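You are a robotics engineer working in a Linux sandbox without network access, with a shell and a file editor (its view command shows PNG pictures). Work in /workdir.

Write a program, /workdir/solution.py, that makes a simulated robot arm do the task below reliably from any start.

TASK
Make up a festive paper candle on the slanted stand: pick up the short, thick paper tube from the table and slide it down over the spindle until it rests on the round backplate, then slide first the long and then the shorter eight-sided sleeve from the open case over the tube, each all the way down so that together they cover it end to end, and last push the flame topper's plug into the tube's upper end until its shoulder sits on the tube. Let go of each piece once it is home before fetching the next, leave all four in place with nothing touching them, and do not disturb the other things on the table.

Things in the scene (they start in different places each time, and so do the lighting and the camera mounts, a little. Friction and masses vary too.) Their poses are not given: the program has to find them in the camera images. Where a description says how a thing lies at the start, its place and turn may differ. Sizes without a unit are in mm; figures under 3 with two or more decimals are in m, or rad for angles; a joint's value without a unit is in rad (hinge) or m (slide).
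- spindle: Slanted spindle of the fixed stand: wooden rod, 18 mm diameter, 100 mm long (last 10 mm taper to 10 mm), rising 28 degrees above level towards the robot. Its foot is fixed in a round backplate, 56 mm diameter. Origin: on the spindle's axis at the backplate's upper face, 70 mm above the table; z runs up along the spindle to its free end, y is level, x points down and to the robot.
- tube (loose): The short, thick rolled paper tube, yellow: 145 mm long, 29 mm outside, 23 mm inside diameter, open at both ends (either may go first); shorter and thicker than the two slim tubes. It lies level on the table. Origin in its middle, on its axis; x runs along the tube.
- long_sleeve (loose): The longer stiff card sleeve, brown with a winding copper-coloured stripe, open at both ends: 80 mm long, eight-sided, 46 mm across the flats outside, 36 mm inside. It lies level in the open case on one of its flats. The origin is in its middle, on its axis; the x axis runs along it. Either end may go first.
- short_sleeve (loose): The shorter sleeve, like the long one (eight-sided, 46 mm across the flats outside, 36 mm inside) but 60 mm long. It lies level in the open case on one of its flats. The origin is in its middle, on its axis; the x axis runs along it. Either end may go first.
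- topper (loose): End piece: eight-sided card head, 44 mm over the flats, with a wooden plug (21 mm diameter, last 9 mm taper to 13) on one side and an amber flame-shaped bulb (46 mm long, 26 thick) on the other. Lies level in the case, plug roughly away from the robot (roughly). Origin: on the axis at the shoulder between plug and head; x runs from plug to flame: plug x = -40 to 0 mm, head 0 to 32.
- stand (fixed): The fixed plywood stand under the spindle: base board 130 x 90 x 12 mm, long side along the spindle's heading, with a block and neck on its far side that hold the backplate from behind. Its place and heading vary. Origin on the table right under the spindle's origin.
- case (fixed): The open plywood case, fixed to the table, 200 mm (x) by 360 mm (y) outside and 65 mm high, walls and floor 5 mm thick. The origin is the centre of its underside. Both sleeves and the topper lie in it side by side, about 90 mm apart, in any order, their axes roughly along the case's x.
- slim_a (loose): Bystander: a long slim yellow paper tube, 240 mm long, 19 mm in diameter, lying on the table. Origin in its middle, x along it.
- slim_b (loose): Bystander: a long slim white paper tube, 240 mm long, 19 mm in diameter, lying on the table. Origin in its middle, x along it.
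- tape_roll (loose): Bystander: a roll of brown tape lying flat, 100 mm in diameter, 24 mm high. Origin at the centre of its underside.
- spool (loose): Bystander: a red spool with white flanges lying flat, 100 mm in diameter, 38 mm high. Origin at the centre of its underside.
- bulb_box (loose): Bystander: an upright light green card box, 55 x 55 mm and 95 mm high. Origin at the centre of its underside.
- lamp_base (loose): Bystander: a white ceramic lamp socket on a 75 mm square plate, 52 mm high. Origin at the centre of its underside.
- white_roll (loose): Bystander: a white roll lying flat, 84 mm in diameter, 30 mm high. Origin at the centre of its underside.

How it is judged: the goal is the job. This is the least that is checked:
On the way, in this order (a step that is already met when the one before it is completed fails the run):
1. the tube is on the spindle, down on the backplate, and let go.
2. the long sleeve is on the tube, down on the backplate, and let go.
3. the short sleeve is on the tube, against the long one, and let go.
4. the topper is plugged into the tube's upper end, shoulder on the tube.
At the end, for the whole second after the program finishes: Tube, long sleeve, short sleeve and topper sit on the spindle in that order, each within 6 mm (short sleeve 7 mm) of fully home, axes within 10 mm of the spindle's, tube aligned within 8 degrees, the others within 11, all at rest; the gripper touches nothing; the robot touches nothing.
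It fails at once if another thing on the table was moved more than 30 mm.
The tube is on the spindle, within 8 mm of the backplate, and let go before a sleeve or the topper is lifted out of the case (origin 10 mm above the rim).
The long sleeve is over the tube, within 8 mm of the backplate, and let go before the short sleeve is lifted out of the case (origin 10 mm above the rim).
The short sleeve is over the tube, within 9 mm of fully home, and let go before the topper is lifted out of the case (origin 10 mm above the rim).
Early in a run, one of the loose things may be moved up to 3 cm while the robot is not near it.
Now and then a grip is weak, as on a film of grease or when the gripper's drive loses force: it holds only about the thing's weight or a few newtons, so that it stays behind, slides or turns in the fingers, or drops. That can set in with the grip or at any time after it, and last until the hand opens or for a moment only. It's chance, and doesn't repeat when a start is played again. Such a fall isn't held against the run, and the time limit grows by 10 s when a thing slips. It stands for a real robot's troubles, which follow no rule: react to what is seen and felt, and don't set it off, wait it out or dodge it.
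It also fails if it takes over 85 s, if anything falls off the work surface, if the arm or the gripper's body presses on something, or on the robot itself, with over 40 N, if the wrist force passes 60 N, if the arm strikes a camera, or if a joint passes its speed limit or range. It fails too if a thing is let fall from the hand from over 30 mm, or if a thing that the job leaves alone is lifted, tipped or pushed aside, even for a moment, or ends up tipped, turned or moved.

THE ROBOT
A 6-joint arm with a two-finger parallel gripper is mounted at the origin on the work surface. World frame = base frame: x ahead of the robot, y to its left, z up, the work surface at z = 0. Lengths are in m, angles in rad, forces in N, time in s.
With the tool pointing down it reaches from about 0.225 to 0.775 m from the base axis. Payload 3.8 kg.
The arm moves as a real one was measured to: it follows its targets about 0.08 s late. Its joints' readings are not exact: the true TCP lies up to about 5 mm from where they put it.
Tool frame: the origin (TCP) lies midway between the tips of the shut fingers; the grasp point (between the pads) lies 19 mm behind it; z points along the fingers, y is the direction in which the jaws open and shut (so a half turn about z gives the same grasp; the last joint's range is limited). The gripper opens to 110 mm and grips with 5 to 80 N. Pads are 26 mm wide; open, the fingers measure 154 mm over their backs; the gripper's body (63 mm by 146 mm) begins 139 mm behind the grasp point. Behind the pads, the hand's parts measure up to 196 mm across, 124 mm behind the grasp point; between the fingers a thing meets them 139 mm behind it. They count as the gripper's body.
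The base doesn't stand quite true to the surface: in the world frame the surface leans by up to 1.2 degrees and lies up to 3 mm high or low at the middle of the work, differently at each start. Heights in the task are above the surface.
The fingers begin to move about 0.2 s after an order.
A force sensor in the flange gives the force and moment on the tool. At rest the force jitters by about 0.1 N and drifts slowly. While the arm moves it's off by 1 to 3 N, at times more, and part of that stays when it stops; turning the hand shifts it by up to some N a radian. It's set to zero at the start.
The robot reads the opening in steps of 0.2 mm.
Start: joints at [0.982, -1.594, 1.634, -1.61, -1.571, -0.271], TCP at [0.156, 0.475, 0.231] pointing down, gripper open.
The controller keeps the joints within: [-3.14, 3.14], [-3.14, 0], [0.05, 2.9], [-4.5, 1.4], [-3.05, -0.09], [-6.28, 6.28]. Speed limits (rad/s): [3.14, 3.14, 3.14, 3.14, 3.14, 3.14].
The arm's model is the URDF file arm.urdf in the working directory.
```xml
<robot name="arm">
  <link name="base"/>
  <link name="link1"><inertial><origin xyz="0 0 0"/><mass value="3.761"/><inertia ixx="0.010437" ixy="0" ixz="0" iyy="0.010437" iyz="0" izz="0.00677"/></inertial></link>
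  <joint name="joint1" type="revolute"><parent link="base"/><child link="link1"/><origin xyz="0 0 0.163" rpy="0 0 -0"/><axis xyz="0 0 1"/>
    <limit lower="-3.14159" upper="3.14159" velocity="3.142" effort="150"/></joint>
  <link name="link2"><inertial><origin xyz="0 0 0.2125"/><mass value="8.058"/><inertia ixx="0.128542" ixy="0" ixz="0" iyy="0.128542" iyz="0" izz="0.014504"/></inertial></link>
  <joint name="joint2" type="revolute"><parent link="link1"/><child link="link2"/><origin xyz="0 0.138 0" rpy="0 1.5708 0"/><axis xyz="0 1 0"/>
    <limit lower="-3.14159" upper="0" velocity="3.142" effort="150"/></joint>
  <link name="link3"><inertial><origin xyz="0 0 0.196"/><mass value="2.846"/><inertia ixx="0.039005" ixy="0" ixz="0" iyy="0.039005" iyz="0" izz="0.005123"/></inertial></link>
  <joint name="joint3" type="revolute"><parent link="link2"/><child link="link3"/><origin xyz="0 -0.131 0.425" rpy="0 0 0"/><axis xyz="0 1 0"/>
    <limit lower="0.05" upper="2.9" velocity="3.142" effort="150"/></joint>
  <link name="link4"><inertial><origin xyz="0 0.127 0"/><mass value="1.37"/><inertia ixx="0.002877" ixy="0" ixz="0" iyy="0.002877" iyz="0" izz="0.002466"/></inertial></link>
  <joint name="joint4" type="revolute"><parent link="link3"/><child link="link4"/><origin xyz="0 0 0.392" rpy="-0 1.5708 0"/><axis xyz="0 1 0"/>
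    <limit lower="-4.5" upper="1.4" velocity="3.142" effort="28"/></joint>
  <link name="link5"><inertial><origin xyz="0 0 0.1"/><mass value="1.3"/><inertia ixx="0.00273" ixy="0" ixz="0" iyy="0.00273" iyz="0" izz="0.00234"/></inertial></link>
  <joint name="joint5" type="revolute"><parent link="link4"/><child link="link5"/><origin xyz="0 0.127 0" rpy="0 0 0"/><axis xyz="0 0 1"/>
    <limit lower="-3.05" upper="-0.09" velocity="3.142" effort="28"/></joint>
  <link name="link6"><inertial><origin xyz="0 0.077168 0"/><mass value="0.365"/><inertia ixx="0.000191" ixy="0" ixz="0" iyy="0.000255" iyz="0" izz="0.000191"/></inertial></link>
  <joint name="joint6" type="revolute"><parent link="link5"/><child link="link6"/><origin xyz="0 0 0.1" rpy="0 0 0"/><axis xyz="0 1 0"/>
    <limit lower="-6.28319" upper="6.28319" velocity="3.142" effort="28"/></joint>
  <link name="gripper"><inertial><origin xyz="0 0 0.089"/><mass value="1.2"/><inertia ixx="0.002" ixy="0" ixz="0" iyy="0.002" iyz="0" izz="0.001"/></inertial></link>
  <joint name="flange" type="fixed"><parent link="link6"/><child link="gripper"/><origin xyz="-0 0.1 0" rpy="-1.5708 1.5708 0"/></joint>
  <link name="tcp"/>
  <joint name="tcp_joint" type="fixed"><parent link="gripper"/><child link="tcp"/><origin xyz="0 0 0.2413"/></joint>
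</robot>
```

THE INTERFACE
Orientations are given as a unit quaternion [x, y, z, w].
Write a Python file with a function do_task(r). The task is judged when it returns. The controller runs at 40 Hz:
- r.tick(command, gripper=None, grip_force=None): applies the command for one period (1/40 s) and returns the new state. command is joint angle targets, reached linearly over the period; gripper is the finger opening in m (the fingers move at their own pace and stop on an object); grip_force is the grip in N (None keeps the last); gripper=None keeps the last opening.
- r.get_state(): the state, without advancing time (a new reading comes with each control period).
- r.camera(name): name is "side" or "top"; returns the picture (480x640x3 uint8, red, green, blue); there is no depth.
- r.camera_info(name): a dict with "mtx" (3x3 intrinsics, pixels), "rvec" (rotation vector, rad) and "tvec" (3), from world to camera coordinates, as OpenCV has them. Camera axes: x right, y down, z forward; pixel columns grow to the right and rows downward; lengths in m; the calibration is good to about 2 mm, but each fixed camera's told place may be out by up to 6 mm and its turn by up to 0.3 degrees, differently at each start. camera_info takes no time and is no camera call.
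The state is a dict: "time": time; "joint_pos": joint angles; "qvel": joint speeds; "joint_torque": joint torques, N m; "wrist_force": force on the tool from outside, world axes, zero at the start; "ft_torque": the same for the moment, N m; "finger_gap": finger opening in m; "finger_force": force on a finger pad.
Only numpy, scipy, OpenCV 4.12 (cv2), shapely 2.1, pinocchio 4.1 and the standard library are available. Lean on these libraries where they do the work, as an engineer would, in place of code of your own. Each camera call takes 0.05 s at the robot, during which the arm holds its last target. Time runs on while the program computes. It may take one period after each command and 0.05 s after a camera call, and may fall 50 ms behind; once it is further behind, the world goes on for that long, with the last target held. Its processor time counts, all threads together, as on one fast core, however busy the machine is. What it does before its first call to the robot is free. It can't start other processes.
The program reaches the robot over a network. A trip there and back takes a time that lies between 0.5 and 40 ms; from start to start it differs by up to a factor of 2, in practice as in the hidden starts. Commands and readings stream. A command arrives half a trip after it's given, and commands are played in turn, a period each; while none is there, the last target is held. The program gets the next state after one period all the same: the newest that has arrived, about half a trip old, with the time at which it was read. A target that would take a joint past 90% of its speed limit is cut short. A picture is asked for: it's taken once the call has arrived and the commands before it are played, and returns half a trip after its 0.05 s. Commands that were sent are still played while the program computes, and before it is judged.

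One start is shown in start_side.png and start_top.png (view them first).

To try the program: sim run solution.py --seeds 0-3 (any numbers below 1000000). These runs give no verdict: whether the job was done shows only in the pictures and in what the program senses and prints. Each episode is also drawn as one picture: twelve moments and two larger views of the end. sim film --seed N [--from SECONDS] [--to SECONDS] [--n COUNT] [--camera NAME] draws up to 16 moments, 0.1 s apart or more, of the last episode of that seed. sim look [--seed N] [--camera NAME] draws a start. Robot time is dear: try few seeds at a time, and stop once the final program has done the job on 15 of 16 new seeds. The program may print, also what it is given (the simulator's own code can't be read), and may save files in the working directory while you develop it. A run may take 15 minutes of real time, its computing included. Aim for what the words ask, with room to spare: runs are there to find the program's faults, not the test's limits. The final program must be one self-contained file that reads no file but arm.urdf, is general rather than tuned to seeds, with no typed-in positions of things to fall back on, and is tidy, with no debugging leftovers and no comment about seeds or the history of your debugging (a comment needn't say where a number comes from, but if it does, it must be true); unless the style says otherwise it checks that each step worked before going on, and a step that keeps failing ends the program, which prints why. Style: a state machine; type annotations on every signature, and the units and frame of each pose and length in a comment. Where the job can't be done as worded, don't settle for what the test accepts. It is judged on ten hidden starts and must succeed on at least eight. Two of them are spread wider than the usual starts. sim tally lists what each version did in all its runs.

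View /workdir/start_side.png

View /workdir/start_top.png

```bash
cd /workdir; ls -la; sim --help; sim run --help; sim look --help; sim film --help; nproc; python3 -V; cat arm.urdf | head -50
```

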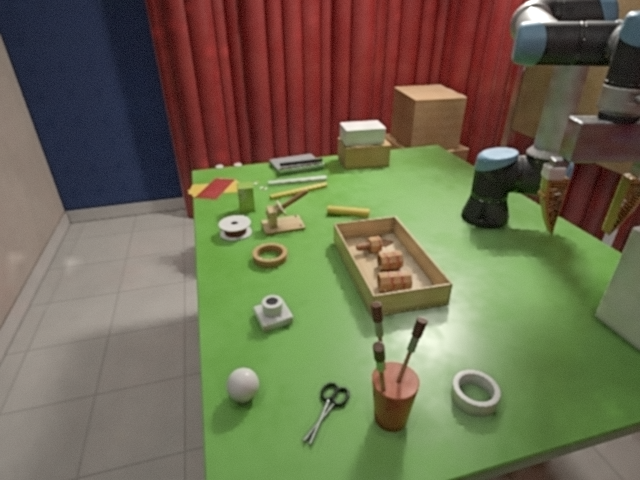

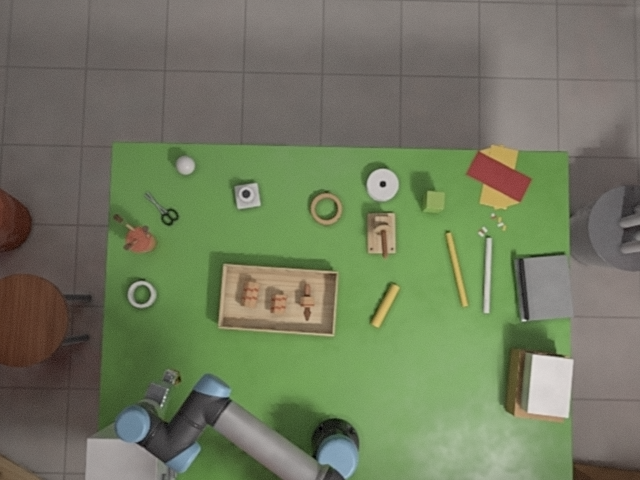

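```text
total 828
drwxr-xr-x  3 agent agent   4096 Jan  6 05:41 .
drwxr-xr-x 23 root  root    4096 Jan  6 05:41 ..
-rw-r--r--  1 agent agent   2853 Jan  1  1970 arm.urdf
drwxr-xr-x  2 agent agent   4096 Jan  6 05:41 pics
-rw-r--r--  1 agent agent 423987 Jan  1  1970 start_side.png
-rw-r--r--  1 agent agent 404446 Jan  1  1970 start_top.png
usage: sim [-h] {run,look,film,tally} ...

positional arguments:
  {run,look,film,tally}

options:
  -h, --help            show this help message and exit
usage: sim run [-h] [--seeds SEEDS] [--film] program

positional arguments:
  program

options:
  -h, --help     show this help message and exit
  --seeds SEEDS
  --film
usage: sim look [-h] [--seed SEED] [--camera CAMERA]

options:
  -h, --help       show this help message and exit
  --seed SEED
  --camera CAMERA
usage: sim film [-h] [--seed SEED] [--from START] [--to STOP] [--n N]
                [--camera CAMERA]

options:
  -h, --help       show this help message and exit
  --seed SEED
  --from START
  --to STOP
  --n N
  --camera CAMERA
4
Python 3.13.15
<robot name="arm">
  <link name="base"/>
  <link name="link1"><inertial><origin xyz="0 0 0"/><mass value="3.761"/><inertia ixx="0.010437" ixy="0" ixz="0" iyy="0.010437" iyz="0" izz="0.00677"/></inertial></link>
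  <joint name="joint1" type="revolute"><parent link="base"/><child link="link1"/><origin xyz="0 0 0.163" rpy="0 0 -0"/><axis xyz="0 0 1"/>
    <limit lower="-3.14159" upper="3.14159" velocity="3.142" effort="150"/></joint>
  <link name="link2"><inertial><origin xyz="0 0 0.2125"/><mass value="8.058"/><inertia ixx="0.128542" ixy="0" ixz="0" iyy="0.128542" iyz="0" izz="0.014504"/></inertial></link>
  <joint name="joint2" type="revolute"><parent link="link1"/><child link="link2"/><origin xyz="0 0.138 0" rpy="0 1.5708 0"/><axis xyz="0 1 0"/>
    <limit lower="-3.14159" upper="0" velocity="3.142" effort="150"/></joint>
  <link name="link3"><inertial><origin xyz="0 0 0.196"/><mass value="2.846"/><inertia ixx="0.039005" ixy="0" ixz="0" iyy="0.039005" iyz="0" izz="0.005123"/></inertial></link>
  <joint name="joint3" type="revolute"><parent link="link2"/><child link="link3"/><origin xyz="0 -0.131 0.425" rpy="0 0 0"/><axis xyz="0 1 0"/>
    <limit lower="0.05" upper="2.9" velocity="3.142" effort="150"/></joint>
  <link name="link4"><inertial><origin xyz="0 0.127 0"/><mass value="1.37"/><inertia ixx="0.002877" ixy="0" ixz="0" iyy="0.002877" iyz="0" izz="0.002466"/></inertial></link>
  <joint name="joint4" type="revolute"><parent link="link3"/><child link="link4"/><origin xyz="0 0 0.392" rpy="-0 1.5708 0"/><axis xyz="0 1 0"/>
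    <limit lower="-4.5" upper="1.4" velocity="3.142" effort="28"/></joint>
  <link name="link5"><inertial><origin xyz="0 0 0.1"/><mass value="1.3"/><inertia ixx="0.00273" ixy="0" ixz="0" iyy="0.00273" iyz="0" izz="0.00234"/></inertial></link>
  <joint name="joint5" type="revolute"><parent link="link4"/><child link="link5"/><origin xyz="0 0.127 0" rpy="0 0 0"/><axis xyz="0 0 1"/>
    <limit lower="-3.05" upper="-0.09" velocity="3.142" effort="28"/></joint>
  <link name="link6"><inertial><origin xyz="0 0.077168 0"/><mass value="0.365"/><inertia ixx="0.000191" ixy="0" ixz="0" iyy="0.000255" iyz="0" izz="0.000191"/></inertial></link>
  <joint name="joint6" type="revolute"><parent link="link5"/><child link="link6"/><origin xyz="0 0 0.1" rpy="0 0 0"/><axis xyz="0 1 0"/>
    <limit lower="-6.28319" upper="6.28319" velocity="3.142" effort="28"/></joint>
  <link name="gripper"><inertial><origin xyz="0 0 0.089"/><mass value="1.2"/><inertia ixx="0.002" ixy="0" ixz="0" iyy="0.002" iyz="0" izz="0.001"/></inertial></link>
  <joint name="flange" type="fixed"><parent link="link6"/><child link="gripper"/><origin xyz="-0 0.1 0" rpy="-1.5708 1.5708 0"/></joint>
  <link name="tcp"/>
  <joint name="tcp_joint" type="fixed"><parent link="gripper"/><child link="tcp"/><origin xyz="0 0 0.2413"/></joint>
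</robot>
```

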